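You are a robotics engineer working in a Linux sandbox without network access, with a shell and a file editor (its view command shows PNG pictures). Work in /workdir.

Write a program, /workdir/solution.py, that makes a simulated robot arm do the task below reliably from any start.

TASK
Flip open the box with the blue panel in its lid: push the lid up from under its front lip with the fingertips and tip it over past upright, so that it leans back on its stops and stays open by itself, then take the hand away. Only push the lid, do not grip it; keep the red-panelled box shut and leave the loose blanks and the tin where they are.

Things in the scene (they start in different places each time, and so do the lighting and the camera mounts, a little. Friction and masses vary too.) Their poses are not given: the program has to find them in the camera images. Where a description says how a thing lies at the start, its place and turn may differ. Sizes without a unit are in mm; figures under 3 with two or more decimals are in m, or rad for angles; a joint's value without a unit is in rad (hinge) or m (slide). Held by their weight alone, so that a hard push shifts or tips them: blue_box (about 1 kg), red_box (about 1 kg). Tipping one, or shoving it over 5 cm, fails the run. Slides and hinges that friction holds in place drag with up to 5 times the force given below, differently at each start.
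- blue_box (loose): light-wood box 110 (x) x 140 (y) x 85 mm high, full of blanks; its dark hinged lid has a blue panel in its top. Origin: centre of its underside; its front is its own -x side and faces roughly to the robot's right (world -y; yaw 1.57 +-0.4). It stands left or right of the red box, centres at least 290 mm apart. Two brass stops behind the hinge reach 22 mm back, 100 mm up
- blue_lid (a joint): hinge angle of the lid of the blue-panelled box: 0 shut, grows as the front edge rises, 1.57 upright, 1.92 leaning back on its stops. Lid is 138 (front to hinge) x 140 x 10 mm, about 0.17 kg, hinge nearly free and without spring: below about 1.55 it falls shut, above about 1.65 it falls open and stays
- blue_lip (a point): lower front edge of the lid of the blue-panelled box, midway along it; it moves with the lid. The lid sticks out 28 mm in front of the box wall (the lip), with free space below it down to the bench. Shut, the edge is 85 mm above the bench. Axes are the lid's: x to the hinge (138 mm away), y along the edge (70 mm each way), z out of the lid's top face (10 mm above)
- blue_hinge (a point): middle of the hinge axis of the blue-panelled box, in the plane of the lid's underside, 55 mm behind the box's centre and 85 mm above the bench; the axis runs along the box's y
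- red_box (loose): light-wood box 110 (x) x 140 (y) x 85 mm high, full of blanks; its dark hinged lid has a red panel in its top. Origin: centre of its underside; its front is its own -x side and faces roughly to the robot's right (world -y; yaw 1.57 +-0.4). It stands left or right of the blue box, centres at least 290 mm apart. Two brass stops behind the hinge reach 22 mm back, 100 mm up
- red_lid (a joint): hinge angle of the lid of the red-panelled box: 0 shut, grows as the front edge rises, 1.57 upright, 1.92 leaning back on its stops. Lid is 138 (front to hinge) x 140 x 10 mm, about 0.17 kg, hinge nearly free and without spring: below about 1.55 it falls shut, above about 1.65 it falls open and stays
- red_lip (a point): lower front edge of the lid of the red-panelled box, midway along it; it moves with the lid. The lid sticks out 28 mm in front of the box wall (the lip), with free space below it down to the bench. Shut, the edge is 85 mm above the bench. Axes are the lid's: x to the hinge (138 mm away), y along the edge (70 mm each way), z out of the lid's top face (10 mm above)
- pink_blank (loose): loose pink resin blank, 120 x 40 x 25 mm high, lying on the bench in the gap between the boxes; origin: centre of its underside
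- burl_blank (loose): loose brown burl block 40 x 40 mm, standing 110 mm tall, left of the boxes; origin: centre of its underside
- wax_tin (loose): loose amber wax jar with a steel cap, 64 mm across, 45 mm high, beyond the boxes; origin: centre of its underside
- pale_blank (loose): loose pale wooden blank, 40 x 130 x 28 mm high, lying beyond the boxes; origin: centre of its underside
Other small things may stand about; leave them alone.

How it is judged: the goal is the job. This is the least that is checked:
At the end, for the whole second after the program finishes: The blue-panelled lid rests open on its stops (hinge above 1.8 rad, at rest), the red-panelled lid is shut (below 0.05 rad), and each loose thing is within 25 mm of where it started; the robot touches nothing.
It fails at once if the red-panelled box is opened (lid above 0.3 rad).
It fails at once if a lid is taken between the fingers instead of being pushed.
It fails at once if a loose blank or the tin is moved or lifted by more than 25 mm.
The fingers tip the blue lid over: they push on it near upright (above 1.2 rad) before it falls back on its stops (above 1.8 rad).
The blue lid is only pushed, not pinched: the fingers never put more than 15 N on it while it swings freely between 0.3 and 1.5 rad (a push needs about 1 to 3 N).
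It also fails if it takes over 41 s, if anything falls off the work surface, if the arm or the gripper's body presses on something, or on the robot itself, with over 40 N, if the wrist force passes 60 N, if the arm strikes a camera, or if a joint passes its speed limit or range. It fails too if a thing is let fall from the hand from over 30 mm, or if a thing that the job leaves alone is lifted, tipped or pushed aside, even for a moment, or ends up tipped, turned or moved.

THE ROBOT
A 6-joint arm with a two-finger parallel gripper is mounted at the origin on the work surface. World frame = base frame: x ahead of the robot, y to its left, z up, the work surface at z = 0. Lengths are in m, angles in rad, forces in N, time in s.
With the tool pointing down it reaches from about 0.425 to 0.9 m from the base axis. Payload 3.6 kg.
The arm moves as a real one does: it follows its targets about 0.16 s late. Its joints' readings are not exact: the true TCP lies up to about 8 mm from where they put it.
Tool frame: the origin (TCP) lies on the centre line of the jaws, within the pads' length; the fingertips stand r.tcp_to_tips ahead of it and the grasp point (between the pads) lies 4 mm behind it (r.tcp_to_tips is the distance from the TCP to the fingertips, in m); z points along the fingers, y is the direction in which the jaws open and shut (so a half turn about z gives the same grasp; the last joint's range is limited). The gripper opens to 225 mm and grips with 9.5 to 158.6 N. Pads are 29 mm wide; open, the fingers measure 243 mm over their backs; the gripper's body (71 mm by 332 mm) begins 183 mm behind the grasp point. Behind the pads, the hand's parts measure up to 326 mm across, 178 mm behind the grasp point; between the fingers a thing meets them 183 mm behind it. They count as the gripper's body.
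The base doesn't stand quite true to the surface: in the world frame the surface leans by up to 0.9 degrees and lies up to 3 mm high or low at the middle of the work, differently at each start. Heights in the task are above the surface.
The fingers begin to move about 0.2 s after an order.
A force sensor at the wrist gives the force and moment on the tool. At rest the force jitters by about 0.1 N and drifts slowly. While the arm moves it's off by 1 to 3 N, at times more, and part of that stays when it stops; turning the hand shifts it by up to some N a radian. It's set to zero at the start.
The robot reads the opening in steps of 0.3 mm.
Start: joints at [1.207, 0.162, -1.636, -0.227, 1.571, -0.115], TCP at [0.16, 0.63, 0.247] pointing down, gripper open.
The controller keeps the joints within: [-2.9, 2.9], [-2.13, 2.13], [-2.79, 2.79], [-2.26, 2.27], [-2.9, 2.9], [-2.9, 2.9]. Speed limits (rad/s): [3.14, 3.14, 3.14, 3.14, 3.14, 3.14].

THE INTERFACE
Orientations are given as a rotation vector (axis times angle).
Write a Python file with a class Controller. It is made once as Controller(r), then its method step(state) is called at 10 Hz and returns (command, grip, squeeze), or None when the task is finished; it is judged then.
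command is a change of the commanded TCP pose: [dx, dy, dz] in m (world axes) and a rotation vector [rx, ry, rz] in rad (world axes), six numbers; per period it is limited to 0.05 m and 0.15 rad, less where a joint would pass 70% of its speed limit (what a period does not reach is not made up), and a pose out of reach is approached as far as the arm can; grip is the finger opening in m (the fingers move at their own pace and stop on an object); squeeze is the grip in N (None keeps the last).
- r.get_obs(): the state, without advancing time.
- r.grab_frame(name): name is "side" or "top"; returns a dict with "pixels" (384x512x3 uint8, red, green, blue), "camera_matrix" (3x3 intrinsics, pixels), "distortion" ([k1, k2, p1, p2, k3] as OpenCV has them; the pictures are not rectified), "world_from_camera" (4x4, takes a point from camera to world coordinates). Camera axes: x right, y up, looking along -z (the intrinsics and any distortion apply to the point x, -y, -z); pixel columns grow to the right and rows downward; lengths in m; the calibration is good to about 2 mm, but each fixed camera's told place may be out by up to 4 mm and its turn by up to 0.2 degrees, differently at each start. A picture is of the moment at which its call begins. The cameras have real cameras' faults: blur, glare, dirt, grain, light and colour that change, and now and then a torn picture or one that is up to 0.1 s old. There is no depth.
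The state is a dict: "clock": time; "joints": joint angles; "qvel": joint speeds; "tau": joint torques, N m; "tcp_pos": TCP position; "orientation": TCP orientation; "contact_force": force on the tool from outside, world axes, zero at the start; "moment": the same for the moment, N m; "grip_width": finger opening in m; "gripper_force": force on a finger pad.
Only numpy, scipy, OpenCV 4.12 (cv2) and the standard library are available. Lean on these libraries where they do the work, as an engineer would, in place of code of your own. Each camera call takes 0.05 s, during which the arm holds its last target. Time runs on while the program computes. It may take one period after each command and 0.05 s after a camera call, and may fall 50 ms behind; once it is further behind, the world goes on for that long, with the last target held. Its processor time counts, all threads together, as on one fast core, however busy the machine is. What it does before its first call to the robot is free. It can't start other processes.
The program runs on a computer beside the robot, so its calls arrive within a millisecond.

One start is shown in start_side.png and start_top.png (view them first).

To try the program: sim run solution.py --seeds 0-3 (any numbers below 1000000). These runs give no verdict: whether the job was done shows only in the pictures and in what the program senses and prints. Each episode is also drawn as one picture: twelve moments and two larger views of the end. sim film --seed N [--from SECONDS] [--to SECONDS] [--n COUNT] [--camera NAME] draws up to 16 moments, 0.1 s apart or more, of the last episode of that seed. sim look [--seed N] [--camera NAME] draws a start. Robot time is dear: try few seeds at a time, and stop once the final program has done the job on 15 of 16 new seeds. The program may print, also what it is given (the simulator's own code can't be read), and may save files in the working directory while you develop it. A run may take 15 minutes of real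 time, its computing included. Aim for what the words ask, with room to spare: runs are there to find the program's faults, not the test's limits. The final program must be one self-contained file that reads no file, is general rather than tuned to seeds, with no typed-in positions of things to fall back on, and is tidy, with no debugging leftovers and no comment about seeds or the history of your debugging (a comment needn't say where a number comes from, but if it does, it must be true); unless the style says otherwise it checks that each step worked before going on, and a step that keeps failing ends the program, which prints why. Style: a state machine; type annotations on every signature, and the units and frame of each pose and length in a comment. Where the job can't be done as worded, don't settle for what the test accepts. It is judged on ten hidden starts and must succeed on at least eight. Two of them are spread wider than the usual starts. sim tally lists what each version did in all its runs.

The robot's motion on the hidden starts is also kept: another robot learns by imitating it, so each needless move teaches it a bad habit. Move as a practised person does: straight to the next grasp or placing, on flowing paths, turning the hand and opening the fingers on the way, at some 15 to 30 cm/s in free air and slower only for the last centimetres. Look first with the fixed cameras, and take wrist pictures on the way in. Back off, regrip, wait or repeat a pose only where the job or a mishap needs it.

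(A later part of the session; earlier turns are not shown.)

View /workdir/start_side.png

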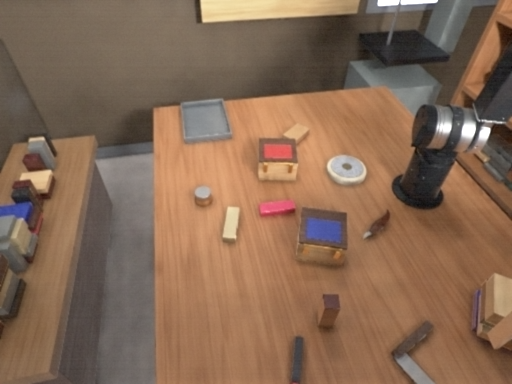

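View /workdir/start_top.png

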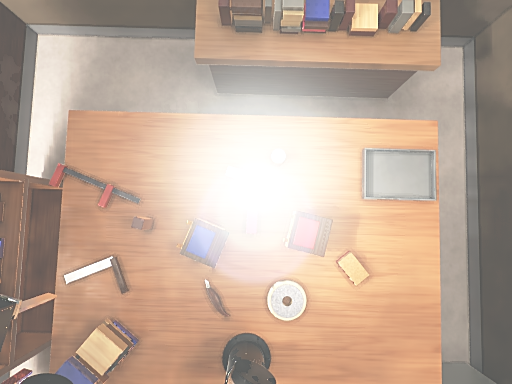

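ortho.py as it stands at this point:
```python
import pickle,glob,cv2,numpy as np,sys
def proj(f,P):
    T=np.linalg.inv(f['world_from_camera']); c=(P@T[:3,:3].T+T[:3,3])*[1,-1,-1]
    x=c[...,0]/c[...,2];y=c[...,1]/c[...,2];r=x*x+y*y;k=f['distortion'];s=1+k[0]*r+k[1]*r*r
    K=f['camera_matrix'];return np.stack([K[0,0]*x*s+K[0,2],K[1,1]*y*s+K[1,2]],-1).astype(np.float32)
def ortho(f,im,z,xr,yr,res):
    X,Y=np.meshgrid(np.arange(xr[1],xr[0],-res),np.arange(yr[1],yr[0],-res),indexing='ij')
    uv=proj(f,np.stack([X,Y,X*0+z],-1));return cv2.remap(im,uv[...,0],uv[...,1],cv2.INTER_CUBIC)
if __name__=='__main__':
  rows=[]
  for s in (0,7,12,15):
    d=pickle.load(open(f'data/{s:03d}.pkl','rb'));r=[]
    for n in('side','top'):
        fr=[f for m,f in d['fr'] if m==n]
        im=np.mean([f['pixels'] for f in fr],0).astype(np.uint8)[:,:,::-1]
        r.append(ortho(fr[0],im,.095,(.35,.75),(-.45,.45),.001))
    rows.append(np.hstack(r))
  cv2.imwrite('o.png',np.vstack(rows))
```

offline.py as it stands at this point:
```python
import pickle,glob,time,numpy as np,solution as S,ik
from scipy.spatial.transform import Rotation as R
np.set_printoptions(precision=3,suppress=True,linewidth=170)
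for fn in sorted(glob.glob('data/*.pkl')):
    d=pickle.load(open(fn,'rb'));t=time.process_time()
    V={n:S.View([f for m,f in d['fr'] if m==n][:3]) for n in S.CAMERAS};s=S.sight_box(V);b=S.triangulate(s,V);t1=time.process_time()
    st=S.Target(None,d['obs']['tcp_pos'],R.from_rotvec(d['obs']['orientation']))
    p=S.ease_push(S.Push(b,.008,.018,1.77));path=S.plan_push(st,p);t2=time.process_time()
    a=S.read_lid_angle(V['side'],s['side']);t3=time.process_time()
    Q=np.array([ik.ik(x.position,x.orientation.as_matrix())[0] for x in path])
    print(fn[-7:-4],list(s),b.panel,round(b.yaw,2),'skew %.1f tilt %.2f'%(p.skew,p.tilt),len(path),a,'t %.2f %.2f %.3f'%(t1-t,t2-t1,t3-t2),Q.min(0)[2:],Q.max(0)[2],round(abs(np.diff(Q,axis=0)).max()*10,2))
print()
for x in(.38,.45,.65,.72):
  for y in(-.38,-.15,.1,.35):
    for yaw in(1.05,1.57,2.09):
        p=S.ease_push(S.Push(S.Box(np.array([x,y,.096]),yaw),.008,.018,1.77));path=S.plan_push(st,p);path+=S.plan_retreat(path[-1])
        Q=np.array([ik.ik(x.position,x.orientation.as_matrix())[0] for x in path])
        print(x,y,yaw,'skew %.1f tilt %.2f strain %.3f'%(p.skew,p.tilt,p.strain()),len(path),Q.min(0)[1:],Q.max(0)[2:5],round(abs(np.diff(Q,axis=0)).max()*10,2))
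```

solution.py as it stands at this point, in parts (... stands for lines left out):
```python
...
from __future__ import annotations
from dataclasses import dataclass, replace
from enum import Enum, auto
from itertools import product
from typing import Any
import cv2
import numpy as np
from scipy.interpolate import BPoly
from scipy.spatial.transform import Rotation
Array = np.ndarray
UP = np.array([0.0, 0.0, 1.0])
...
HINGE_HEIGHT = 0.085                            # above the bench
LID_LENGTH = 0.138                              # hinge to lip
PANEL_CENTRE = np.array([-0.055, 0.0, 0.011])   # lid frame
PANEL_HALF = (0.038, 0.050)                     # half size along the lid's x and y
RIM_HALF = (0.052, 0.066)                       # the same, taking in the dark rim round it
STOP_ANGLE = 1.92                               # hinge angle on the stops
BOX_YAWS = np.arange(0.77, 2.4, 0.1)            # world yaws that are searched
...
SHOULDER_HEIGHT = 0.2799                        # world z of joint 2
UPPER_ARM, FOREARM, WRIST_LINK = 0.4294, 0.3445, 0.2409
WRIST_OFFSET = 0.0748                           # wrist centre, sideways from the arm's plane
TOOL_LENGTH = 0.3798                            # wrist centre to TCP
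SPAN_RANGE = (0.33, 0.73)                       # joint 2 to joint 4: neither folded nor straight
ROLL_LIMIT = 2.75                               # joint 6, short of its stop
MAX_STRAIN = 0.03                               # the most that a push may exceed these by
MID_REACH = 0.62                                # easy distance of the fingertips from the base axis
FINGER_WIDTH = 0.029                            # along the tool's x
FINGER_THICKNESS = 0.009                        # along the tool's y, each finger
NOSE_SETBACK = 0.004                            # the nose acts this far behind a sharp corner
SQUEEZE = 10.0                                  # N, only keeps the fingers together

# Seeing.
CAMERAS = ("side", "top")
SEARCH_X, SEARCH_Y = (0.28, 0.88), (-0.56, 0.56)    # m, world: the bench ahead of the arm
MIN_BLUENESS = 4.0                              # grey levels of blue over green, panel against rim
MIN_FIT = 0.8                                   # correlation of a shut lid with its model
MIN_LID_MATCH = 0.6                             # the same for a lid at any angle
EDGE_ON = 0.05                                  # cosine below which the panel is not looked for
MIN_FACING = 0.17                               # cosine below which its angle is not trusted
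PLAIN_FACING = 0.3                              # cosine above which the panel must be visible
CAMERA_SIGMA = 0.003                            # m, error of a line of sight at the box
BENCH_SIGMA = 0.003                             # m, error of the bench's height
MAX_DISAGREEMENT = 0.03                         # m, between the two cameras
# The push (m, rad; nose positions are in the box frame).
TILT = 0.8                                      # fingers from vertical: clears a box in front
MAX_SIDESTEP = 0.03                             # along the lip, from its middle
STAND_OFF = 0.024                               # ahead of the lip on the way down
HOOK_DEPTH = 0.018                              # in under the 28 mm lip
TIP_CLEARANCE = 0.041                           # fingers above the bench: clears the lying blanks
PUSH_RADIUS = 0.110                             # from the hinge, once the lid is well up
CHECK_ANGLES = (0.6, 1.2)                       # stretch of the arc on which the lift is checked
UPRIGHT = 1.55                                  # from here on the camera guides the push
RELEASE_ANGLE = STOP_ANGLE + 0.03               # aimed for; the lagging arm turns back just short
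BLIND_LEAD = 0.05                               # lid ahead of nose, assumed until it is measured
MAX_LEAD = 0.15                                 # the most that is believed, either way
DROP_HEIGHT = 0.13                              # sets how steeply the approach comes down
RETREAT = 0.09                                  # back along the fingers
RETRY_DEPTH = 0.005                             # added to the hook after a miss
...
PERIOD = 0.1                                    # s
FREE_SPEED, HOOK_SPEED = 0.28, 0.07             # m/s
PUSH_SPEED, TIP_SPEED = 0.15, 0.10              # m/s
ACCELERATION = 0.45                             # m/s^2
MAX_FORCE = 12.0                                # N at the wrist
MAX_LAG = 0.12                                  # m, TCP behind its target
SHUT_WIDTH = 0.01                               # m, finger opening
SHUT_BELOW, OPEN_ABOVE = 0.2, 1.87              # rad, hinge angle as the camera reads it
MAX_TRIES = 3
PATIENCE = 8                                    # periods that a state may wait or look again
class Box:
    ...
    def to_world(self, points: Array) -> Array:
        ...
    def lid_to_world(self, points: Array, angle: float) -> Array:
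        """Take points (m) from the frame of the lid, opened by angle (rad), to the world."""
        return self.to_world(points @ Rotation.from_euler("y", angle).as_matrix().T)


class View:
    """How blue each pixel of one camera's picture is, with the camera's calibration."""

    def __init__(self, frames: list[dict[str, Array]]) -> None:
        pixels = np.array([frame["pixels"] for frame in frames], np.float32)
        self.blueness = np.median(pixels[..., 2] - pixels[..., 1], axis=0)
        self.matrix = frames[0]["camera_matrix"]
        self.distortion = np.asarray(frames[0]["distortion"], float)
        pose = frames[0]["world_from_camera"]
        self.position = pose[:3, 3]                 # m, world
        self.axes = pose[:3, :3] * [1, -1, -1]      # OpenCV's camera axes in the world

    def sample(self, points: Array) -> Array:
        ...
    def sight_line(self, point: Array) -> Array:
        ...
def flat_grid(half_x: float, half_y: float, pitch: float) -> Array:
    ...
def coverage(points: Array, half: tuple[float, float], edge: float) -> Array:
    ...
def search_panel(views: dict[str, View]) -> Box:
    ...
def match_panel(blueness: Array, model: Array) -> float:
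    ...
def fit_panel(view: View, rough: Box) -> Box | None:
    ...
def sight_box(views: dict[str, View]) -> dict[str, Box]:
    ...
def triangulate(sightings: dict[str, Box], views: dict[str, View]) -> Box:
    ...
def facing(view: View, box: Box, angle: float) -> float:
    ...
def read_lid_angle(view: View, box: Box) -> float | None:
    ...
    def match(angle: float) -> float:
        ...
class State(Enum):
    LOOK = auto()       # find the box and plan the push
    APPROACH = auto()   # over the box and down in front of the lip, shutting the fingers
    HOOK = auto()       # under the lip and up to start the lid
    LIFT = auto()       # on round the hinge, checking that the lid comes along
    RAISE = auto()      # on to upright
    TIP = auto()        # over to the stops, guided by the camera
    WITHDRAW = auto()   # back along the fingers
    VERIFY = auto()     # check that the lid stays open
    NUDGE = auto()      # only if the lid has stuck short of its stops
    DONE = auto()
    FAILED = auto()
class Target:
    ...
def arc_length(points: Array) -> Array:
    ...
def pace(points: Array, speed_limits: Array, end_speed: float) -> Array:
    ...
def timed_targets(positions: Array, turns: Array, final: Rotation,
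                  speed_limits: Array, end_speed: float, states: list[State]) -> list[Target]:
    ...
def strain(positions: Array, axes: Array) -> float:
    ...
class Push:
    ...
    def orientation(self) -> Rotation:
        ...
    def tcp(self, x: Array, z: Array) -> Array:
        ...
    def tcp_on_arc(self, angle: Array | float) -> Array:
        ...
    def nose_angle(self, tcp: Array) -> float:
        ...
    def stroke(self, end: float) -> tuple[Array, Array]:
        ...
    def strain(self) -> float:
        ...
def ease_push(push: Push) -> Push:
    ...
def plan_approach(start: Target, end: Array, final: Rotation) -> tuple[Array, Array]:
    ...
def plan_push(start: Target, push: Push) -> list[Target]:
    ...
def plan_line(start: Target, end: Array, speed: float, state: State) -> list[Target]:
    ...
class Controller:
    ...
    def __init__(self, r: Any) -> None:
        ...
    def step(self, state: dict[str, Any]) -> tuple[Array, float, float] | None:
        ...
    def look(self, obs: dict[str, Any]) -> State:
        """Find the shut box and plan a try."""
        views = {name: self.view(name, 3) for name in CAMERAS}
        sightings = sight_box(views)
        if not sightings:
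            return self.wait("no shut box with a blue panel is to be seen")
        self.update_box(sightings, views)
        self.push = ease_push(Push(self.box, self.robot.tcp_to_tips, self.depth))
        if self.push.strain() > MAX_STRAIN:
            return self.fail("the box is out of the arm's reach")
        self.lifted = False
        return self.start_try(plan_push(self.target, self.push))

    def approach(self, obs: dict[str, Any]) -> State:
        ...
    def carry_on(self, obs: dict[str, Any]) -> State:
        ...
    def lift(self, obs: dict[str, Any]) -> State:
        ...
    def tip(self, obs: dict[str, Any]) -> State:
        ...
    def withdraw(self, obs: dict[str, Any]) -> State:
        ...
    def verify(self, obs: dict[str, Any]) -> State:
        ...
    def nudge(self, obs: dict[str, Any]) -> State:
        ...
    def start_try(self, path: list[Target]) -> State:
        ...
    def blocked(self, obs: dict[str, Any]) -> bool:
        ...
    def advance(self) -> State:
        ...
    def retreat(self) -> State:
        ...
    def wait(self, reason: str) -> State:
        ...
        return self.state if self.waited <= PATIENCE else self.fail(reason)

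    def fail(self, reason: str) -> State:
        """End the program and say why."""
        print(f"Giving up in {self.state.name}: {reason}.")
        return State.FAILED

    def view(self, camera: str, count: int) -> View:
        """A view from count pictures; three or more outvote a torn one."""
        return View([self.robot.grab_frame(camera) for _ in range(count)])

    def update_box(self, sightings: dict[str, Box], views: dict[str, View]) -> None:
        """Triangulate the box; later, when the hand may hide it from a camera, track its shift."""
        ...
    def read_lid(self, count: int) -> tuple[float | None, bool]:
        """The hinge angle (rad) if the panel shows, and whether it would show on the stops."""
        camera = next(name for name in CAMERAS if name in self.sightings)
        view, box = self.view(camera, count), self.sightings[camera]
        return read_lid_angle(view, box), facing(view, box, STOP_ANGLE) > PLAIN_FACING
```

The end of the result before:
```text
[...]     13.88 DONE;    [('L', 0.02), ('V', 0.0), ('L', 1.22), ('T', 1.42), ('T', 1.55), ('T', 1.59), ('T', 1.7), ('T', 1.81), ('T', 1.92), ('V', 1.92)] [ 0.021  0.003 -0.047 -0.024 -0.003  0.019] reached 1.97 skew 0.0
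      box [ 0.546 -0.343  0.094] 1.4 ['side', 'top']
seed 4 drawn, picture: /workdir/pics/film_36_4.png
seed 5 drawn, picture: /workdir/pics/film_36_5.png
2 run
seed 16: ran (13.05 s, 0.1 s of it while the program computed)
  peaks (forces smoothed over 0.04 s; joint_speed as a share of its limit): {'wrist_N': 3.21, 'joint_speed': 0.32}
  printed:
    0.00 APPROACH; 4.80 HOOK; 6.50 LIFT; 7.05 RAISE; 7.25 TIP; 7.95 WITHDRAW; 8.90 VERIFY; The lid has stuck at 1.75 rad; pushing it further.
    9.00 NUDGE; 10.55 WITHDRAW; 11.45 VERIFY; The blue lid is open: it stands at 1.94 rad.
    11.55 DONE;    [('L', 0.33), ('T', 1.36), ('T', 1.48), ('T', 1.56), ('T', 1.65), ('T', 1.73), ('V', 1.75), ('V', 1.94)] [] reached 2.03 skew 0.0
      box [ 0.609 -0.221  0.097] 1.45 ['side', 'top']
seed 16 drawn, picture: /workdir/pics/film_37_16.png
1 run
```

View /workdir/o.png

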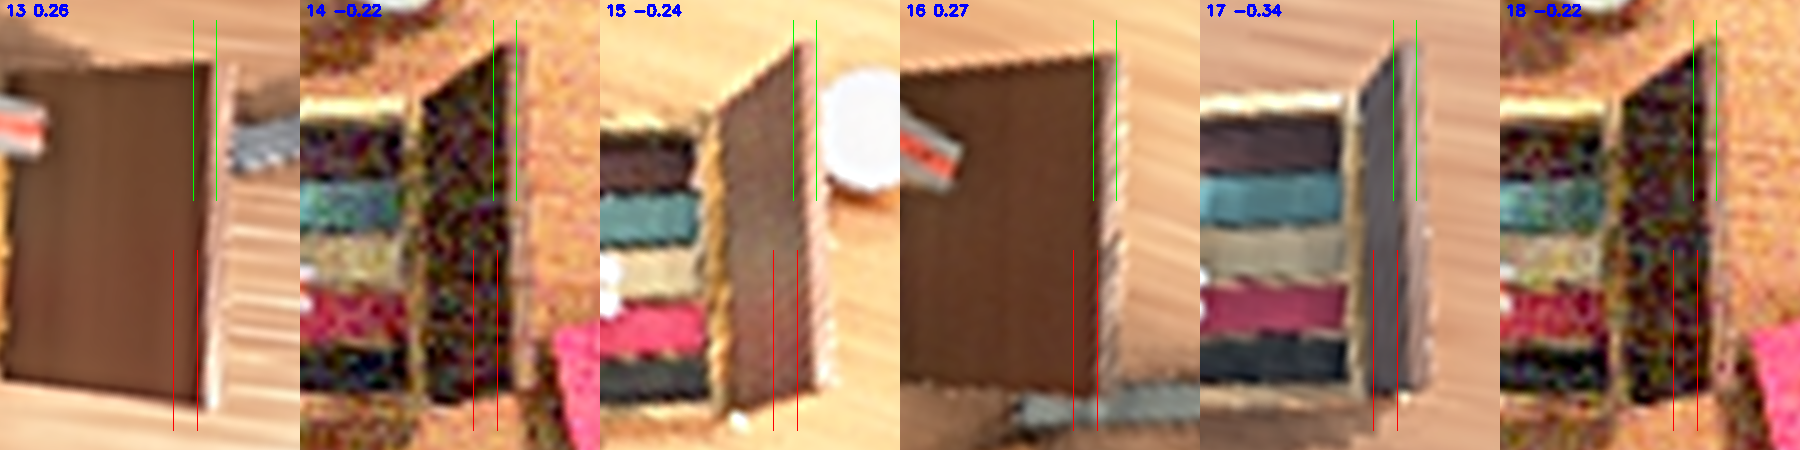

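```bash
cd /workdir; cat > amb.py <<'E'
import pickle,glob,numpy as np,solution as S
rim=S.flat_grid(*S.RIM_HALF,.005);m=S.coverage(rim,S.PANEL_HALF,.012);A=np.arange(0,2.05,.02)
for fn in sorted(glob.glob('logs/*'))[0:16]:
    d=pickle.load(open(fn,'rb'));b=S.Box(*d['sight']['side']);o=fn[-7:-4]+' %.2f'%b.panel[1]
    for st in('LOOK','LIFT','VERIFY'):
        v=S.View([f for s,n,f in d['fr'] if s==st and n=='side'][:3])
        sc=np.array([S.match_panel(v.sample(b.lid_to_world(rim+S.PANEL_CENTRE,a)),m) if S.facing(v,b,a)>.05 else 0 for a in A]);p=np.r_[-1,sc,-1]
        pk=sorted([(round(sc[i],2),round(A[i],2)) for i in range(len(A)) if p[i+1]>p[i] and p[i+1]>=p[i+2]])[::-1][:2]
        o+=f' | {st} '+' '.join(f'{a}:{s}' for s,a in pk)
    print(o)
E
python3 amb.py
cat > stress.py <<'E'
import pickle,glob,numpy as np,solution as S,cv2
from ortho import proj
rng=np.random.default_rng(0)
for mode in('glare_top','glare_side','glare_both','no_top','no_side','none'):
  out=[]
  for fn in sorted(glob.glob('data/*.pkl')):
    d=pickle.load(open(fn,'rb'));F={n:[f for m,f in d['fr'] if m==n][:3] for n in S.CAMERAS}
    V={n:S.View(F[n]) for n in F};b=S.triangulate(S.sight_box(V),V)
    for n in F:
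        c=proj(F[n][0],b.panel[None])[0]+rng.normal(size=2)*35;X,Y=np.meshgrid(np.arange(512),np.arange(384))
        g=np.exp(-((X-c[0])**2+(Y-c[1])**2)/2/55**2)[...,None]*rng.uniform(.6,1.5)
        if mode in('no_'+n,'none'): g=np.exp(-((X-c[0])**2+(Y-c[1])**2)/2/70**2)[...,None]*4
        elif mode not in('glare_'+n,'glare_both'): continue
        F[n]=[dict(f,pixels=np.clip(255*((f['pixels']/255)**2.2+g)**(1/2.2)+rng.normal(size=f['pixels'].shape)*3,0,255).astype(np.uint8)) for f in F[n]]
    V={n:S.View(F[n]) for n in F};s=S.sight_box(V)
    out.append(''.join(k[0] for k in s)+':%.0f'%(1e3*np.linalg.norm((S.triangulate(s,V).panel-b.panel)[:2])) if s else '-')
  print(mode,*out)
E
python3 stress.py
```

```text
000 -0.34 | LOOK 0.02:0.95 1.54:0.87 | LIFT 0.4:0.97 1.18:0.96 | VERIFY 1.92:0.93 0.0:0.32
001 0.27 | LOOK 0.02:0.98 0.8:0.95 | LIFT 0.66:0.98 | VERIFY 1.7:0.94 0.0:0.0
002 0.25 | LOOK 0.0:0.99 | LIFT 0.7:0.99 | VERIFY 1.94:0.61 0.0:0.0
003 -0.23 | LOOK 0.0:0.96 1.36:0.78 | LIFT 0.36:0.96 1.08:0.94 | VERIFY 1.78:0.94 0.0:0.29
004 -0.23 | LOOK 0.02:0.96 1.46:0.86 | LIFT 0.32:0.97 1.18:0.95 | VERIFY 1.72:0.95 0.0:0.62
005 -0.29 | LOOK 0.0:0.95 1.44:0.82 | LIFT 0.4:0.96 1.14:0.95 | VERIFY 1.92:0.94 0.0:0.19
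006 0.10 | LOOK 0.0:0.98 1.1:0.9 | LIFT 0.84:0.98 0.38:0.98 | VERIFY 1.92:0.93 0.0:0.0
007 -0.21 | LOOK 0.02:0.96 1.36:0.76 | LIFT 0.34:0.96 1.08:0.91 | VERIFY 1.96:0.93 0.0:0.0
008 0.25 | LOOK 0.0:0.99 | LIFT 0.74:0.99 | VERIFY 1.94:0.65 0.0:0.0
009 -0.23 | LOOK 0.02:0.96 1.46:0.86 | LIFT 1.2:0.96 0.32:0.96 | VERIFY 1.88:0.94 0.0:0.27
010 -0.23 | LOOK 0.0:0.96 1.36:0.78 | LIFT 0.36:0.96 1.08:0.94 | VERIFY 1.88:0.92 0.0:0.12
011 0.27 | LOOK 0.02:0.98 0.8:0.95 | LIFT 0.62:0.98 | VERIFY 0.0:0.0
012 -0.29 | LOOK 0.0:0.96 1.48:0.76 | LIFT 0.42:0.97 1.06:0.92 | VERIFY 1.92:0.94 0.0:0.23
013 0.25 | LOOK 0.0:0.99 | LIFT 0.74:0.99 | VERIFY 1.94:0.65 0.0:0.0
014 -0.23 | LOOK 0.02:0.96 1.46:0.86 | LIFT 1.2:0.96 0.32:0.96 | VERIFY 1.94:0.93 0.0:0.16
015 -0.23 | LOOK 0.0:0.96 1.36:0.78 | LIFT 1.06:0.95 0.44:0.95 | VERIFY 1.94:0.91 0.0:0.0
glare_top s:4 s:1 s:3 s:2 s:6 s:1 st:0 st:1 st:0 s:5 s:2 s:5 st:1 st:1 st:1 st:1
glare_side st:0 t:1 t:1 t:1 t:2 t:1 st:1 t:2 t:2 st:0 st:1 st:0 t:2 t:2 t:2 t:1
glare_both st:2 st:0 s:3 st:1 t:4 st:1 s:6 - t:2 - st:1 - s:236 s:4 t:2 st:0
no_top s:4 s:1 s:3 s:2 s:6 s:1 s:6 s:4 s:4 s:5 s:2 s:5 s:4 s:4 s:4 s:1
no_side t:2 t:1 t:1 t:1 t:2 t:1 t:2 t:2 t:2 t:1 t:2 t:4 t:2 t:2 t:2 t:1
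none - - - - - - - - - - - - - - - -
```

```bash
cd /workdir; python3 - <<'E'
s=open('solution.py').read()
def rep(a,b):
    global s
    assert s.count(a)==1,a
    s=s.replace(a,b)
rep('np.median(pixels[..., 2] - pixels[..., 1], axis=0)','np.median(pixels[..., 2] - np.maximum(pixels[..., 0], pixels[..., 1]), axis=0)')
rep('grey levels of blue over green, panel against rim','levels of blue over red and green, panel less rim')
rep('(0.6, 1.2) ','(0.65, 1.2)')
rep('0.2, 1.87 ','0.15, 1.87')
open('solution.py','w').write(s)
E
python3 stress.py; python3 amb.py | cut -d'|' -f1,2,4; python3 offline.py | head -16 | cut -c1-75
```

```text
glare_top s:4 s:1 st:1 s:2 s:6 s:1 st:0 st:1 st:0 s:5 s:2 s:5 st:1 st:1 st:1 st:1
glare_side st:0 t:1 t:1 t:1 t:2 t:1 st:0 t:2 t:2 st:0 st:1 st:0 t:2 t:2 t:2 t:1
glare_both st:1 st:0 s:4 st:0 t:4 st:1 s:6 - t:2 - st:0 - - s:4 t:2 st:0
no_top s:4 s:1 s:3 s:2 s:6 s:1 s:6 s:4 s:4 s:5 s:2 s:5 s:4 s:4 s:4 s:1
no_side t:2 t:1 t:1 t:1 t:2 t:1 t:2 t:2 t:2 t:1 t:1 t:4 t:2 t:2 t:2 t:1
none - - - - - - - - - - - - - - - -
000 -0.34 | LOOK 0.0:0.96 1.56:0.87 | VERIFY 1.92:0.93 0.0:0.32
001 0.27 | LOOK 0.0:0.99 0.8:0.94 | VERIFY 0.0:0.0
002 0.25 | LOOK 0.0:0.99 | VERIFY 0.0:0.0
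003 -0.23 | LOOK 0.0:0.96 1.38:0.78 | VERIFY 1.78:0.94 0.0:0.28
004 -0.23 | LOOK 0.02:0.96 1.46:0.87 | VERIFY 1.72:0.96 0.0:0.62
005 -0.29 | LOOK 0.0:0.96 1.44:0.83 | VERIFY 1.94:0.94 0.0:0.0
006 0.10 | LOOK 0.02:0.98 1.08:0.91 | VERIFY 1.92:0.93 0.0:0.0
007 -0.21 | LOOK 0.02:0.96 1.34:0.77 | VERIFY 1.96:0.93 0.0:0.0
008 0.25 | LOOK 0.0:0.99 | VERIFY 0.0:0.0
009 -0.23 | LOOK 0.02:0.96 1.46:0.87 | VERIFY 1.88:0.93 0.0:0.28
010 -0.23 | LOOK 0.0:0.96 1.38:0.78 | VERIFY 1.88:0.92 0.0:0.0
011 0.27 | LOOK 0.0:0.99 0.8:0.94 | VERIFY 0.0:0.0
012 -0.29 | LOOK 0.0:0.96 1.48:0.76 | VERIFY 1.92:0.95 0.0:0.0
013 0.25 | LOOK 0.0:0.99 | VERIFY 0.0:0.0
014 -0.23 | LOOK 0.02:0.96 1.46:0.87 | VERIFY 1.94:0.92 0.0:0.0
015 -0.23 | LOOK 0.0:0.96 1.38:0.78 | VERIFY 1.94:0.91 0.0:0.0
000 ['side', 'top'] [0.528 0.058 0.097] 1.19 skew 0.1 tilt 0.80 59 0.020000
001 ['side', 'top'] [0.618 0.271 0.096] 1.23 skew 0.3 tilt 0.80 55 0.010000
002 ['side', 'top'] [ 0.602 -0.293  0.095] 1.63 skew -0.1 tilt 0.75 72 0.01
003 ['side', 'top'] [0.45  0.24  0.095] 1.24 skew 0.5 tilt 0.80 53 0.010000
004 ['side', 'top'] [ 0.526 -0.308  0.097] 1.94 skew -0.3 tilt 0.70 72 0.02
005 ['side', 'top'] [0.5   0.13  0.096] 1.47 skew 0.0 tilt 0.80 57 0.020000
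006 ['side', 'top'] [ 0.546 -0.343  0.094] 1.4 skew 0.0 tilt 0.80 73 0.0100
007 ['side', 'top'] [ 0.519 -0.244  0.095] 1.35 skew 0.0 tilt 0.80 69 0.020
008 ['side', 'top'] [0.435 0.166 0.097] 1.8 skew 0.0 tilt 0.80 56 0.0200000
009 ['side', 'top'] [ 0.536 -0.149  0.095] 1.8 skew 0.0 tilt 0.80 66 0.0100
010 ['side', 'top'] [0.61  0.082 0.095] 1.29 skew 0.0 tilt 0.80 61 0.010000
011 ['side', 'top'] [0.494 0.11  0.095] 1.2 skew 0.3 tilt 0.80 57 0.0100000
012 ['side', 'top'] [ 0.565 -0.171  0.097] 1.31 skew 0.0 tilt 0.80 68 0.020
013 ['side', 'top'] [ 0.511 -0.121  0.097] 1.39 skew 0.0 tilt 0.80 65 0.020
014 ['side', 'top'] [ 0.656 -0.147  0.097] 1.86 skew -0.1 tilt 0.75 68 0.02
015 ['side', 'top'] [0.5   0.237 0.096] 1.21 skew 0.4 tilt 0.80 54 0.010000
Traceback (most recent call last):
  File "/workdir/offline.py", line 16, in <module>
    p=S.ease_push(S.Push(S.Box(np.array([x,y,.096]),yaw),.008,.018,1.77));path=S.plan_push(st,p);path+=S.plan_retreat(path[-1])
                                                                                                       ^^^^^^^^^^^^^^
AttributeError: module 'solution' has no attribute 'plan_retreat'
```

```bash
cd /workdir; python3 - <<'E'
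s=open('solution.py').read()
def rep(a,b):
    global s
    assert s.count(a)==1,a
    s=s.replace(a,b)
rep('''frames: list[dict[str, Array]]) -> None:
''','''frames: list[dict[str, Array]], rivals: list[int]) -> None:
        """Blueness is the blue channel less the brightest of the rival channels."""
''')
rep('np.maximum(pixels[..., 0], pixels[..., 1])','pixels[..., rivals].max(axis=-1)')
rep('pixels[..., 2] -','pixels[..., BLUE] -')
rep('levels of blue over red and green, panel less rim','grey levels, panel against rim')
rep('''SEARCH_X, SEARCH_Y =''','''RED, GREEN, BLUE = range(3)                     # channels of a picture
SEARCH_X, SEARCH_Y =''')
rep('camera: str, count: int) -> View','camera: str, count: int, rivals: list[int]) -> View')
rep('for _ in range(count)])','for _ in range(count)], rivals)')
rep('''self.view(name, 3) for name in CAMERAS}''','''self.view(name, 3, [RED, GREEN]) for name in CAMERAS}   # pink is not blue''')
rep('''        view, box = self.view(camera, count), self.sightings[camera]
''','''        view = self.view(camera, count, [GREEN])    # a raised panel is shaded and turns purple
        box = self.sightings[camera]
''')
open('solution.py','w').write(s)
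E
sed -i 's/S.View(F\[n\])/S.View(F[n],[0,1])/g' stress.py; sed -i "s/n=='side'\]\[:3\])/n=='side'][:3],[1])/" amb.py; python3 stress.py | head -3;python3 amb.py | cut -d'|' -f1,4 | head -4;  cat solution.py; python3 -m pyflakes solution.py
```

```text
glare_top s:4 s:1 st:1 s:2 s:6 s:1 st:0 st:1 st:0 s:5 s:2 s:5 st:1 st:1 st:1 st:1
glare_side st:0 t:1 t:1 t:1 t:2 t:1 st:0 t:2 t:2 st:0 st:1 st:0 t:2 t:2 t:2 t:1
glare_both st:1 st:0 s:4 st:0 t:4 st:1 s:6 - t:2 - st:0 - - s:4 t:2 st:0
000 -0.34 | VERIFY 1.92:0.93 0.0:0.32
001 0.27 | VERIFY 1.7:0.94 0.0:0.0
002 0.25 | VERIFY 1.94:0.61 0.0:0.0
003 -0.23 | VERIFY 1.78:0.94 0.0:0.29
"""Flip open the blue-panelled box by pushing its lid up and over with the shut fingers.

The fixed cameras find the blue panel. The hand then follows one unbroken path: over the box,
down in front of it, under the lip, and round the hinge. A stiff hinge can hold the lid well
past upright, so a camera watches the last of the push and ends it as the lid meets its stops.

Units are m, rad, s and N. Frames:
  world  the robot's base: x ahead, y left, z up.
  box    origin at the middle of the hinge axis; x from the lip to the hinge, y along the
         hinge, z up.
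  lid    the box frame, turned about its y axis by the hinge angle.
  tool   origin at the TCP; z along the fingers, y across the jaws.
The "nose" is the upper edge of the tilted fingertips, the part that pushes the lid.
"""
from __future__ import annotations

from dataclasses import dataclass, replace
from enum import Enum, auto
from itertools import product
from typing import Any

import cv2
import numpy as np
from scipy.interpolate import BPoly
from scipy.spatial.transform import Rotation

Array = np.ndarray
UP = np.array([0.0, 0.0, 1.0])

# The box (m, rad).
HINGE_HEIGHT = 0.085                            # above the bench
LID_LENGTH = 0.138                              # hinge to lip
PANEL_CENTRE = np.array([-0.055, 0.0, 0.011])   # lid frame
PANEL_HALF = (0.038, 0.050)                     # half size along the lid's x and y
RIM_HALF = (0.052, 0.066)                       # the same, taking in the dark rim round it
STOP_ANGLE = 1.92                               # hinge angle on the stops
BOX_YAWS = np.arange(0.77, 2.4, 0.1)            # world yaws that are searched

# The arm and hand (m, rad).
SHOULDER_HEIGHT = 0.2799                        # world z of joint 2
UPPER_ARM, FOREARM, WRIST_LINK = 0.4294, 0.3445, 0.2409
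WRIST_OFFSET = 0.0748                           # wrist centre, sideways from the arm's plane
TOOL_LENGTH = 0.3798                            # wrist centre to TCP
SPAN_RANGE = (0.33, 0.73)                       # joint 2 to joint 4: neither folded nor straight
ROLL_LIMIT = 2.75                               # joint 6, short of its stop
MAX_STRAIN = 0.03                               # the most that a push may exceed these by
MID_REACH = 0.62                                # easy distance of the fingertips from the base axis
FINGER_WIDTH = 0.029                            # along the tool's x
FINGER_THICKNESS = 0.009                        # along the tool's y, each finger
NOSE_SETBACK = 0.004                            # the nose acts this far behind a sharp corner
SQUEEZE = 10.0                                  # N, only keeps the fingers together

# Seeing.
CAMERAS = ("side", "top")
RED, GREEN, BLUE = range(3)                     # channels of a picture
SEARCH_X, SEARCH_Y = (0.28, 0.88), (-0.56, 0.56)    # m, world: the bench ahead of the arm
MIN_BLUENESS = 4.0                              # grey levels, panel against rim
MIN_FIT = 0.8                                   # correlation of a shut lid with its model
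MIN_LID_MATCH = 0.6                             # the same for a lid at any angle
EDGE_ON = 0.05                                  # cosine below which the panel is not looked for
MIN_FACING = 0.17                               # cosine below which its angle is not trusted
PLAIN_FACING = 0.3                              # cosine above which the panel must be visible
CAMERA_SIGMA = 0.003                            # m, error of a line of sight at the box
BENCH_SIGMA = 0.003                             # m, error of the bench's height
MAX_DISAGREEMENT = 0.03                         # m, between the two cameras

# The push (m, rad; nose positions are in the box frame).
TILT = 0.8                                      # fingers from vertical: clears a box in front
MAX_SIDESTEP = 0.03                             # along the lip, from its middle
STAND_OFF = 0.024                               # ahead of the lip on the way down
HOOK_DEPTH = 0.018                              # in under the 28 mm lip
TIP_CLEARANCE = 0.041                           # fingers above the bench: clears the lying blanks
PUSH_RADIUS = 0.110                             # from the hinge, once the lid is well up
CHECK_ANGLES = (0.65, 1.2)                      # stretch of the arc on which the lift is checked
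UPRIGHT = 1.55                                  # from here on the camera guides the push
RELEASE_ANGLE = STOP_ANGLE + 0.03               # aimed for; the lagging arm turns back just short
BLIND_LEAD = 0.05                               # lid ahead of nose, assumed until it is measured
MAX_LEAD = 0.15                                 # the most that is believed, either way
DROP_HEIGHT = 0.13                              # sets how steeply the approach comes down
RETREAT = 0.09                                  # back along the fingers
RETRY_DEPTH = 0.005                             # added to the hook after a miss

# Motion and checks.
PERIOD = 0.1                                    # s
FREE_SPEED, HOOK_SPEED = 0.28, 0.07             # m/s
PUSH_SPEED, TIP_SPEED = 0.15, 0.10              # m/s
ACCELERATION = 0.45                             # m/s^2
MAX_FORCE = 12.0                                # N at the wrist
MAX_LAG = 0.12                                  # m, TCP behind its target
SHUT_WIDTH = 0.01                               # m, finger opening
SHUT_BELOW, OPEN_ABOVE = 0.15, 1.87             # rad, hinge angle as the camera reads it
MAX_TRIES = 3
PATIENCE = 8                                    # periods that a state may wait or look again


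# ---------------------------------------------------------------------------- seeing

@dataclass(frozen=True)
class Box:
    """Pose of the box with its lid shut."""
    panel: Array    # centre of the panel, m, world
    yaw: float      # of the box's x axis, rad, world

    def to_world(self, points: Array) -> Array:
        """Take points (m) from the box frame to the world."""
        return (points - PANEL_CENTRE) @ Rotation.from_euler("z", self.yaw).as_matrix().T + self.panel

    def lid_to_world(self, points: Array, angle: float) -> Array:
        """Take points (m) from the frame of the lid, opened by angle (rad), to the world."""
        return self.to_world(points @ Rotation.from_euler("y", angle).as_matrix().T)


class View:
    """How blue each pixel of one camera's picture is, with the camera's calibration."""

    def __init__(self, frames: list[dict[str, Array]], rivals: list[int]) -> None:
        """Blueness is the blue channel less the brightest of the rival channels."""
        pixels = np.array([frame["pixels"] for frame in frames], np.float32)
        self.blueness = np.median(pixels[..., BLUE] - pixels[..., rivals].max(axis=-1), axis=0)
        self.matrix = frames[0]["camera_matrix"]
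        self.distortion = np.asarray(frames[0]["distortion"], float)
        pose = frames[0]["world_from_camera"]
        self.position = pose[:3, 3]                 # m, world
        self.axes = pose[:3, :3] * [1, -1, -1]      # OpenCV's camera axes in the world

    def sample(self, points: Array) -> Array:
        """Blueness where a grid of points (rows x columns x 3, m, world) appears."""
        local = (points.reshape(-1, 3) - self.position) @ self.axes
        pixels, _ = cv2.projectPoints(local, np.zeros(3), np.zeros(3), self.matrix, self.distortion)
        pixels = pixels.reshape(*points.shape[:2], 2).astype(np.float32)
        return cv2.remap(self.blueness, pixels, None, cv2.INTER_LINEAR)

    def sight_line(self, point: Array) -> Array:
        """Unit vector from a point (m, world) to the camera."""
        line = self.position - point
        return line / np.linalg.norm(line)


def flat_grid(half_x: float, half_y: float, pitch: float) -> Array:
    """Points (m) about the origin in the plane z = 0; x runs along the columns."""
    nx, ny = round(half_x / pitch), round(half_y / pitch)
    x, y = np.meshgrid(np.arange(-nx, nx + 1) * pitch, np.arange(-ny, ny + 1) * pitch)
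    return np.dstack([x, y, np.zeros_like(x)])


def coverage(points: Array, half: tuple[float, float], edge: float) -> Array:
    """1 inside a centred rectangle and 0 outside it, fading over the width edge (all m)."""
    inside = np.clip((np.array(half) - np.abs(points[..., :2])) / edge + 0.5, 0.0, 1.0)
    return inside.prod(axis=-1).astype(np.float32)


def search_panel(views: dict[str, View]) -> Box:
    """Rough pose of the shut lid: where the views best show a blue rectangle in a duller rim."""
    pitch = 0.005   # m
    middle = [np.mean(SEARCH_X), np.mean(SEARCH_Y), HINGE_HEIGHT + PANEL_CENTRE[2]]
    plane = flat_grid(np.ptp(SEARCH_X) / 2, np.ptp(SEARCH_Y) / 2, pitch) + middle
    blue = sum(np.maximum(cv2.blur(view.sample(plane), (3, 3)), 0) for view in views.values())
    reach = float(np.hypot(*RIM_HALF))
    scores = []
    for yaw in BOX_YAWS:
        local = flat_grid(reach, reach, pitch) @ Rotation.from_euler("z", yaw).as_matrix()
        panel = coverage(local, PANEL_HALF, pitch)
        rim = coverage(local, RIM_HALF, pitch) - panel
        scores.append(cv2.filter2D(blue, -1, panel / panel.sum() - rim / rim.sum()))
    turn, row, column = np.unravel_index(np.argmax(scores), np.shape(scores))
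    return Box(plane[row, column], float(BOX_YAWS[turn]))


def match_panel(blueness: Array, model: Array) -> float:
    """Correlation of sampled blueness with the panel's model; 0 if the panel is not blue."""
    panel, rim = blueness[model > 0.5].mean(), blueness[model <= 0.5].mean()
    if panel - max(rim, 0.0) < MIN_BLUENESS:
        return 0.0
    return float(cv2.computeECC(model, blueness))


def fit_panel(view: View, rough: Box) -> Box | None:
    """Refine a rough pose in one view, at the same height; None if no shut lid shows there."""
    pitch, slack = 0.002, 0.03      # m
    rim = flat_grid(*RIM_HALF, pitch)
    model = coverage(rim, PANEL_HALF, 0.008)
    patch = flat_grid(RIM_HALF[0] + slack, RIM_HALF[1] + slack, pitch)
    picture = view.sample(rough.to_world(patch + PANEL_CENTRE))
    corner = cv2.minMaxLoc(cv2.matchTemplate(picture, model, cv2.TM_CCOEFF_NORMED))[3]
    warp = np.float32([[1, 0, corner[0]], [0, 1, corner[1]]])
    stop = (cv2.TERM_CRITERIA_COUNT | cv2.TERM_CRITERIA_EPS, 40, 1e-4)
    try:
        fit, warp = cv2.findTransformECC(model, picture, warp, cv2.MOTION_EUCLIDEAN, stop, None, 5)
    except cv2.error:
        return None
    middle = warp @ [model.shape[1] // 2, model.shape[0] // 2, 1]       # patch pixels
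    shift = patch[0, 0] + np.append(middle * pitch, 0.0)                # m, box axes
    box = Box(rough.to_world(PANEL_CENTRE + shift), rough.yaw + float(np.arctan2(warp[1, 0], warp[0, 0])))
    is_blue = match_panel(view.sample(box.to_world(rim + PANEL_CENTRE)), model) > 0
    return box if fit >= MIN_FIT and is_blue else None


def sight_box(views: dict[str, View]) -> dict[str, Box]:
    """The shut box as each camera sees it; empty if none does, or if they disagree."""
    rough = search_panel(views)
    fits = {name: fit_panel(view, rough) for name, view in views.items()}
    fits = {name: box for name, box in fits.items() if box is not None}
    if fits and np.ptp([box.panel for box in fits.values()], axis=0).max() > MAX_DISAGREEMENT:
        return {}
    return fits


def triangulate(sightings: dict[str, Box], views: dict[str, View]) -> Box:
    """Weighted least squares over the lines of sight and the panel's known height."""
    rows = [UP[None] / BENCH_SIGMA]
    targets = [[(HINGE_HEIGHT + PANEL_CENTRE[2]) / BENCH_SIGMA]]
    for name, box in sightings.items():
        line = views[name].sight_line(box.panel)
        across = (np.eye(3) - np.outer(line, line)) / CAMERA_SIGMA
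        rows.append(across)
        targets.append(across @ box.panel)
    panel = np.linalg.lstsq(np.vstack(rows), np.concatenate(targets), rcond=None)[0]
    return Box(panel, float(np.mean([box.yaw for box in sightings.values()])))


def facing(view: View, box: Box, angle: float) -> float:
    """Cosine between the panel's normal and the line of sight, at a hinge angle (rad)."""
    centre, above = box.lid_to_world(np.array([PANEL_CENTRE, PANEL_CENTRE + UP]), angle)
    return float((above - centre) @ view.sight_line(centre))


def read_lid_angle(view: View, box: Box) -> float | None:
    """The hinge angle (rad) that best explains the view; None if the panel does not show."""
    rim = flat_grid(*RIM_HALF, 0.005)
    model = coverage(rim, PANEL_HALF, 0.012)

    def match(angle: float) -> float:
        if facing(view, box, angle) < EDGE_ON:
            return 0.0
        return match_panel(view.sample(box.lid_to_world(rim + PANEL_CENTRE, angle)), model)

    rough = max(np.arange(0.0, STOP_ANGLE + 0.1, 0.08), key=match)
    best = float(max(rough + np.linspace(-0.06, 0.06, 13), key=match))
    return best if match(best) > MIN_LID_MATCH and facing(view, box, best) > MIN_FACING else None


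# ---------------------------------------------------------------------------- planning

class State(Enum):
    LOOK = auto()       # find the box and plan the push
    APPROACH = auto()   # over the box and down in front of the lip, shutting the fingers
    HOOK = auto()       # under the lip and up to start the lid
    LIFT = auto()       # on round the hinge, checking that the lid comes along
    RAISE = auto()      # on to upright
    TIP = auto()        # over to the stops, guided by the camera
    WITHDRAW = auto()   # back along the fingers
    VERIFY = auto()     # check that the lid stays open
    NUDGE = auto()      # only if the lid has stuck short of its stops
    DONE = auto()
    FAILED = auto()


@dataclass(frozen=True)
class Target:
    """The commanded pose for one period."""
    state: State
    position: Array         # TCP, m, world
    orientation: Rotation   # tool to world


def arc_length(points: Array) -> Array:
    """Distance (m) along a polyline to each of its points."""
    return np.append(0.0, np.cumsum(np.linalg.norm(np.diff(points, axis=0), axis=1)))


def pace(points: Array, speed_limits: Array, end_speed: float) -> Array:
    """Fractional indices into a polyline (m), one a period, starting from rest (speeds in m/s)."""
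    distance = arc_length(points)
    limits = np.concatenate([[0.0], speed_limits[1:-1], [end_speed]])
    gaps = np.abs(distance[:, None] - distance)
    speed = np.sqrt(np.min(limits ** 2 + 2 * ACCELERATION * gaps, axis=1))
    times = np.append(0.0, np.cumsum(2 * np.diff(distance) / (speed[1:] + speed[:-1])))
    ticks = np.linspace(0.0, times[-1], int(np.ceil(times[-1] / PERIOD)) + 1)[1:]
< truncated lines 286-311 >
...st[:, 0]) - np.arcsin(WRIST_OFFSET / radius)
    elbow_axis = np.column_stack([-np.sin(base), np.cos(base), np.zeros_like(base)])
    link = np.cross(fingers, elbow_axis)            # from joint 4 to the wrist centre
    link /= np.linalg.norm(link, axis=1, keepdims=True)
    joint_4 = wrist - WRIST_LINK * link - WRIST_OFFSET * elbow_axis
    span = np.linalg.norm(joint_4 - SHOULDER_HEIGHT * UP, axis=1)
    roll = np.arccos(np.clip(np.sum(link * finger_x, axis=1), -1.0, 1.0))   # size of joint 6
    return float(max(0.0, span.max() - SPAN_RANGE[1], 0.3 * (SPAN_RANGE[0] - span.min()),
                     0.25 * (roll.max() - ROLL_LIMIT)))


@dataclass(frozen=True)
class Push:
    """One way of pushing the lid open; the hand keeps its orientation throughout."""
    box: Box
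    tip_length: float       # m, TCP to fingertips
    depth: float            # m, of the nose under the lip
    tilt: float = TILT      # rad, fingers from vertical
    skew: float = 0.0       # rad, heading of the fingers from the box's x axis

    def orientation(self) -> Rotation:
        """Tool to world: fingers pointing down and towards the hinge, jaws level."""
        return Rotation.from_euler("ZYX", [self.box.yaw + self.skew, -self.tilt, np.pi])

    def tcp(self, x: Array, z: Array) -> Array:
        """TCP positions (m, world) that put the nose at x and z (m, box frame)."""
        lip = self.box.to_world(np.array([-LID_LENGTH, 0.0, 0.0]))
        sidestep = np.clip(np.hypot(*lip[:2]) - MID_REACH, -MAX_SIDESTEP, MAX_SIDESTEP)
        ahead = FINGER_THICKNESS * abs(np.sin(self.skew)) - NOSE_SETBACK    # skewed, one end leads
        corner = self.box.to_world(np.stack([x - ahead, np.full_like(x, sidestep), z], axis=-1))
        return corner - self.orientation().apply([FINGER_WIDTH / 2, 0.0, self.tip_length])

    def tcp_on_arc(self, angle: Array | float) -> Array:
        """TCP positions (m, world) that put the nose at angles (rad) about the hinge."""
        radius = np.interp(angle, [0.15, 0.9], [LID_LENGTH - self.depth, PUSH_RADIUS])
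        return self.tcp(-radius * np.cos(angle), radius * np.sin(angle))

    def nose_angle(self, tcp: Array) -> float:
        """The nose's angle (rad) about the hinge at a TCP position (m, world)."""
        nose = Rotation.from_euler("z", -self.box.yaw).apply(tcp - self.tcp(np.array(0.0), np.array(0.0)))
        return float(np.arctan2(nose[2], -nose[0]))

    def stroke(self, end: float) -> tuple[Array, Array]:
        """TCP positions (m, world) from ahead of the lip, under it and round to the angle end (rad).

        Also returns the nose's angle about the hinge (rad) at each, 0 while below the lid.
        """
        dip = HINGE_HEIGHT - TIP_CLEARANCE - FINGER_WIDTH * np.sin(self.tilt)
        sweep = np.linspace(0.0, np.pi, 30, endpoint=False)
        inward = (STAND_OFF + self.depth) * (1 - np.cos(sweep)) / 2
        hook = self.tcp(inward - LID_LENGTH - STAND_OFF, -dip * np.sin(sweep))
        arc = np.linspace(0.0, end, 70)
        return np.vstack([hook, self.tcp_on_arc(arc)]), np.append(np.zeros_like(sweep), arc)

    def strain(self) -> float:
        """How far (m) the whole stroke takes the arm outside its easy range."""
        return strain(self.stroke(RELEASE_ANGLE)[0], self.orientation().as_matrix())


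def ease_push(push: Push) -> Push:
    """Turn and steepen the hand no more than the arm's reach calls for."""
    options = [replace(push, skew=skew, tilt=TILT - steeper)
               for skew, steeper in product(np.linspace(-0.8, 0.8, 17), np.linspace(0.0, 0.2, 5))]
    return min(options, key=lambda option: option.skew ** 2 + 4 * (TILT - option.tilt) ** 2
               + 150 * option.strain())


def plan_approach(start: Target, end: Array, final: Rotation) -> tuple[Array, Array]:
    """A curve that comes down on to end (TCP, m, world), turning the hand on the way.

    It bows away from the base only as far as eases the elbow. Returns the positions (m, world)
    and the rotation vectors (rad, world) that take the final orientation to each point's.
    """
    turn = (start.orientation * final.inv()).as_rotvec()
    above = end + DROP_HEIGHT * UP
    between = start.position + 0.4 * (above - start.position)
    outward = np.append(between[:2] / np.hypot(*between[:2]), 0.0)
    options = []
    for bow in np.arange(0.0, 0.4, 0.04):   # m
        controls = np.array([start.position, between + bow * outward, above, end])
        curve = BPoly(controls[:, None], [0, 1])(np.linspace(0, 1, 200, endpoint=False))
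        distance = arc_length(curve)
        progress = np.clip(distance / (0.9 * distance[-1]), 0.0, 1.0)
        turns = np.outer(0.5 + 0.5 * np.cos(np.pi * progress), turn)
        cost = distance[-1] + 5 * strain(curve, (Rotation.from_rotvec(turns) * final).as_matrix())
        options.append((cost, curve, turns))
    return min(options, key=lambda option: option[0])[1:]


def plan_push(start: Target, push: Push) -> list[Target]:
    """Targets from the present pose until the lid is upright, without a stop."""
    stroke, angles = push.stroke(UPRIGHT)
    final = push.orientation()
    approach, turns = plan_approach(start, stroke[0], final)
    states = [State.APPROACH] * len(approach) + [
        (State.HOOK, State.LIFT, State.RAISE)[stage] for stage in np.digitize(angles, CHECK_ANGLES)]
    speeds = np.append(np.full(len(approach), FREE_SPEED),
                       np.interp(angles, [0.1, 0.5], [HOOK_SPEED, PUSH_SPEED]))
    return timed_targets(np.vstack([approach, stroke]), np.vstack([turns, np.zeros_like(stroke)]),
                         final, speeds, TIP_SPEED, states)


def plan_line(start: Target, end: Array, speed: float, state: State) -> list[Target]:
    """Targets on a straight line that stops at end (TCP, m, world); speed is in m/s."""
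    line = np.linspace(start.position, end, 60)
    return timed_targets(line, np.zeros_like(line), start.orientation,
                         np.full(len(line), speed), 0.0, [state] * len(line))


# ---------------------------------------------------------------------------- control

class Controller:
    """The state machine. Each state's method checks its step and names the next state."""

    def __init__(self, r: Any) -> None:
        self.robot = r
        obs = r.get_obs()
        self.state = State.LOOK
        self.target = Target(self.state, np.array(obs["tcp_pos"]), Rotation.from_rotvec(obs["orientation"]))
        self.path: list[Target] = []
        self.sightings: dict[str, Box] = {}     # the box according to each camera
        self.box: Box | None = None             # the box according to all of them
        self.push: Push | None = None
        self.depth = HOOK_DEPTH                 # m
        self.leads: list[float] = []            # rad, readings of the lid's angle less the nose's
        self.reached = 0.0                      # rad, the nose's angle when it last drew back
        self.tries = 0
        self.waited = 0                         # periods in this state without progress
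        self.lifted = False                     # the lid was seen to rise in this try
        self.handlers = {
            State.LOOK: self.look, State.APPROACH: self.approach, State.HOOK: self.carry_on,
            State.LIFT: self.lift, State.RAISE: self.carry_on, State.TIP: self.tip,
            State.WITHDRAW: self.withdraw, State.VERIFY: self.verify, State.NUDGE: self.nudge}

    def step(self, state: dict[str, Any]) -> tuple[Array, float, float] | None:
        """Run one period: the change of pose (m, rad, world), the opening (m) and the grip (N)."""
        before = self.target
        if np.linalg.norm(state["tcp_pos"] - before.position) > MAX_LAG:
            following = self.fail("the arm does not follow its path")
        else:
            following = self.handlers[self.state](state)
        if following is not self.state:
            self.state, self.waited = following, 0
        if self.state in (State.DONE, State.FAILED):
            return None
        turn = (self.target.orientation * before.orientation.inv()).as_rotvec()
        return np.append(self.target.position - before.position, turn), 0.0, SQUEEZE

    def look(self, obs: dict[str, Any]) -> State:
        """Find the shut box and plan a try."""
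        views = {name: self.view(name, 3, [RED, GREEN]) for name in CAMERAS}   # pink is not blue
        sightings = sight_box(views)
        if not sightings:
            return self.wait("no shut box with a blue panel is to be seen")
        self.update_box(sightings, views)
        self.push = ease_push(Push(self.box, self.robot.tcp_to_tips, self.depth))
        if self.push.strain() > MAX_STRAIN:
            return self.fail("the box is out of the arm's reach")
        self.lifted = False
        return self.start_try(plan_push(self.target, self.push))

    def approach(self, obs: dict[str, Any]) -> State:
        """Go on under the lip only with the fingers shut."""
        if self.path[0].state is State.HOOK and obs["grip_width"] > SHUT_WIDTH:
            return self.wait("the fingers do not shut")
        return self.carry_on(obs)

    def carry_on(self, obs: dict[str, Any]) -> State:
        """Follow the path, which ends with the lid upright, unless the hand is blocked."""
        if self.blocked(obs):
            return self.retreat()
        following = self.advance()
        return following if self.path else State.TIP

    def lift(self, obs: dict[str, Any]) -> State:
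        """Check on the move that the lid rises with the fingers."""
        if not self.lifted:
            angle, _ = self.read_lid(1)
            if angle is not None and angle < SHUT_BELOW:
                print("The fingers missed the lip.")
                self.depth += RETRY_DEPTH
                return self.retreat()
            self.lifted = angle is not None
        return self.carry_on(obs)

    def tip(self, obs: dict[str, Any]) -> State:
        """Push on round the hinge until the lid, as the camera reads it, meets its stops."""
        angle, _ = self.read_lid(1)
        if angle is not None:
            self.leads.append(angle - self.push.nose_angle(obs["tcp_pos"]))
        lead = np.clip(np.median(self.leads[-3:] or [BLIND_LEAD]), -MAX_LEAD, MAX_LEAD)
        swing = self.push.nose_angle(self.target.position)
        remaining = RELEASE_ANGLE - lead - swing
        if self.blocked(obs) or remaining < 0.01:
            return self.retreat()
        swing += min(remaining, TIP_SPEED * PERIOD / PUSH_RADIUS)
        self.target = Target(State.TIP, self.push.tcp_on_arc(swing), self.target.orientation)
        return State.TIP

    def withdraw(self, obs: dict[str, Any]) -> State:
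        """Finish the retreat."""
        return self.advance() if self.path else State.VERIFY

    def verify(self, obs: dict[str, Any]) -> State:
        """With the hand away, see where the lid has come to rest."""
        angle, visible_when_open = self.read_lid(3)
        if angle is None and (visible_when_open or not self.lifted):
            return self.wait("the lid cannot be seen, so it is not known to be open")
        if angle is None or angle > OPEN_ABOVE:
            print("The blue lid is open:", "its panel has turned past the camera's line of sight."
                  if angle is None else f"it stands at {angle:.2f} rad.")
            return State.DONE
        if self.tries == MAX_TRIES:
            return self.fail(f"the lid is at {angle:.2f} rad after {MAX_TRIES} tries")
        if angle < SHUT_BELOW:
            print("The lid is still shut; trying again.")
            return State.LOOK
        if angle < UPRIGHT:
            return self.wait(f"the lid hangs at {angle:.2f} rad")
        print(f"The lid has stuck at {angle:.2f} rad; pushing it further.")
        further = self.push.tcp_on_arc(self.reached + RELEASE_ANGLE - angle)
        return self.start_try(plan_line(self.target, further, TIP_SPEED, State.NUDGE))

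    def nudge(self, obs: dict[str, Any]) -> State:
        """Push a stuck lid the rest of the way, then take the hand away again."""
        return self.advance() if self.path and not self.blocked(obs) else self.retreat()

    def start_try(self, path: list[Target]) -> State:
        """Set off on a path that leads to the lid."""
        self.path, self.leads = path, []
        self.tries += 1
        return self.advance()

    def blocked(self, obs: dict[str, Any]) -> bool:
        """Whether the hand meets more than a free lid."""
        force = float(np.linalg.norm(obs["contact_force"]))     # N
        if force > MAX_FORCE:
            print(f"The hand met {force:.0f} N in {self.state.name}; backing off.")
        return force > MAX_FORCE

    def advance(self) -> State:
        """Command the next pose of the path."""
        self.target = self.path.pop(0)
        return self.target.state

    def retreat(self) -> State:
        """Drop what is left of the path and start drawing the hand back."""
        self.reached = self.push.nose_angle(self.target.position)
        clear = self.target.position - self.target.orientation.apply([0.0, 0.0, RETREAT])
        self.path = plan_line(self.target, clear, FREE_SPEED, State.WITHDRAW)
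        return self.advance()

    def wait(self, reason: str) -> State:
        """Stay in this state for another period, or give up for the reason given."""
        self.waited += 1
        return self.state if self.waited <= PATIENCE else self.fail(reason)

    def fail(self, reason: str) -> State:
        """End the program and say why."""
        print(f"Giving up in {self.state.name}: {reason}.")
        return State.FAILED

    def view(self, camera: str, count: int, rivals: list[int]) -> View:
        """A view from count pictures; three or more outvote a torn one."""
        return View([self.robot.grab_frame(camera) for _ in range(count)], rivals)

    def update_box(self, sightings: dict[str, Box], views: dict[str, View]) -> None:
        """Triangulate the box; later, when the hand may hide it from a camera, track its shift."""
        common = [name for name in sightings if name in self.sightings]
        if common:
            shift = np.mean([sightings[name].panel - self.sightings[name].panel for name in common], axis=0)
            turn = np.mean([sightings[name].yaw - self.sightings[name].yaw for name in common])
            self.box = Box(self.box.panel + shift, self.box.yaw + float(turn))
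        else:
            self.box = triangulate(sightings, views)
        self.sightings = sightings

    def read_lid(self, count: int) -> tuple[float | None, bool]:
        """The hinge angle (rad) if the panel shows, and whether it would show on the stops."""
        camera = next(name for name in CAMERAS if name in self.sightings)
        view = self.view(camera, count, [GREEN])    # a raised panel is shaded and turns purple
        box = self.sightings[camera]
        return read_lid_angle(view, box), facing(view, box, STOP_ANGLE) > PLAIN_FACING
```

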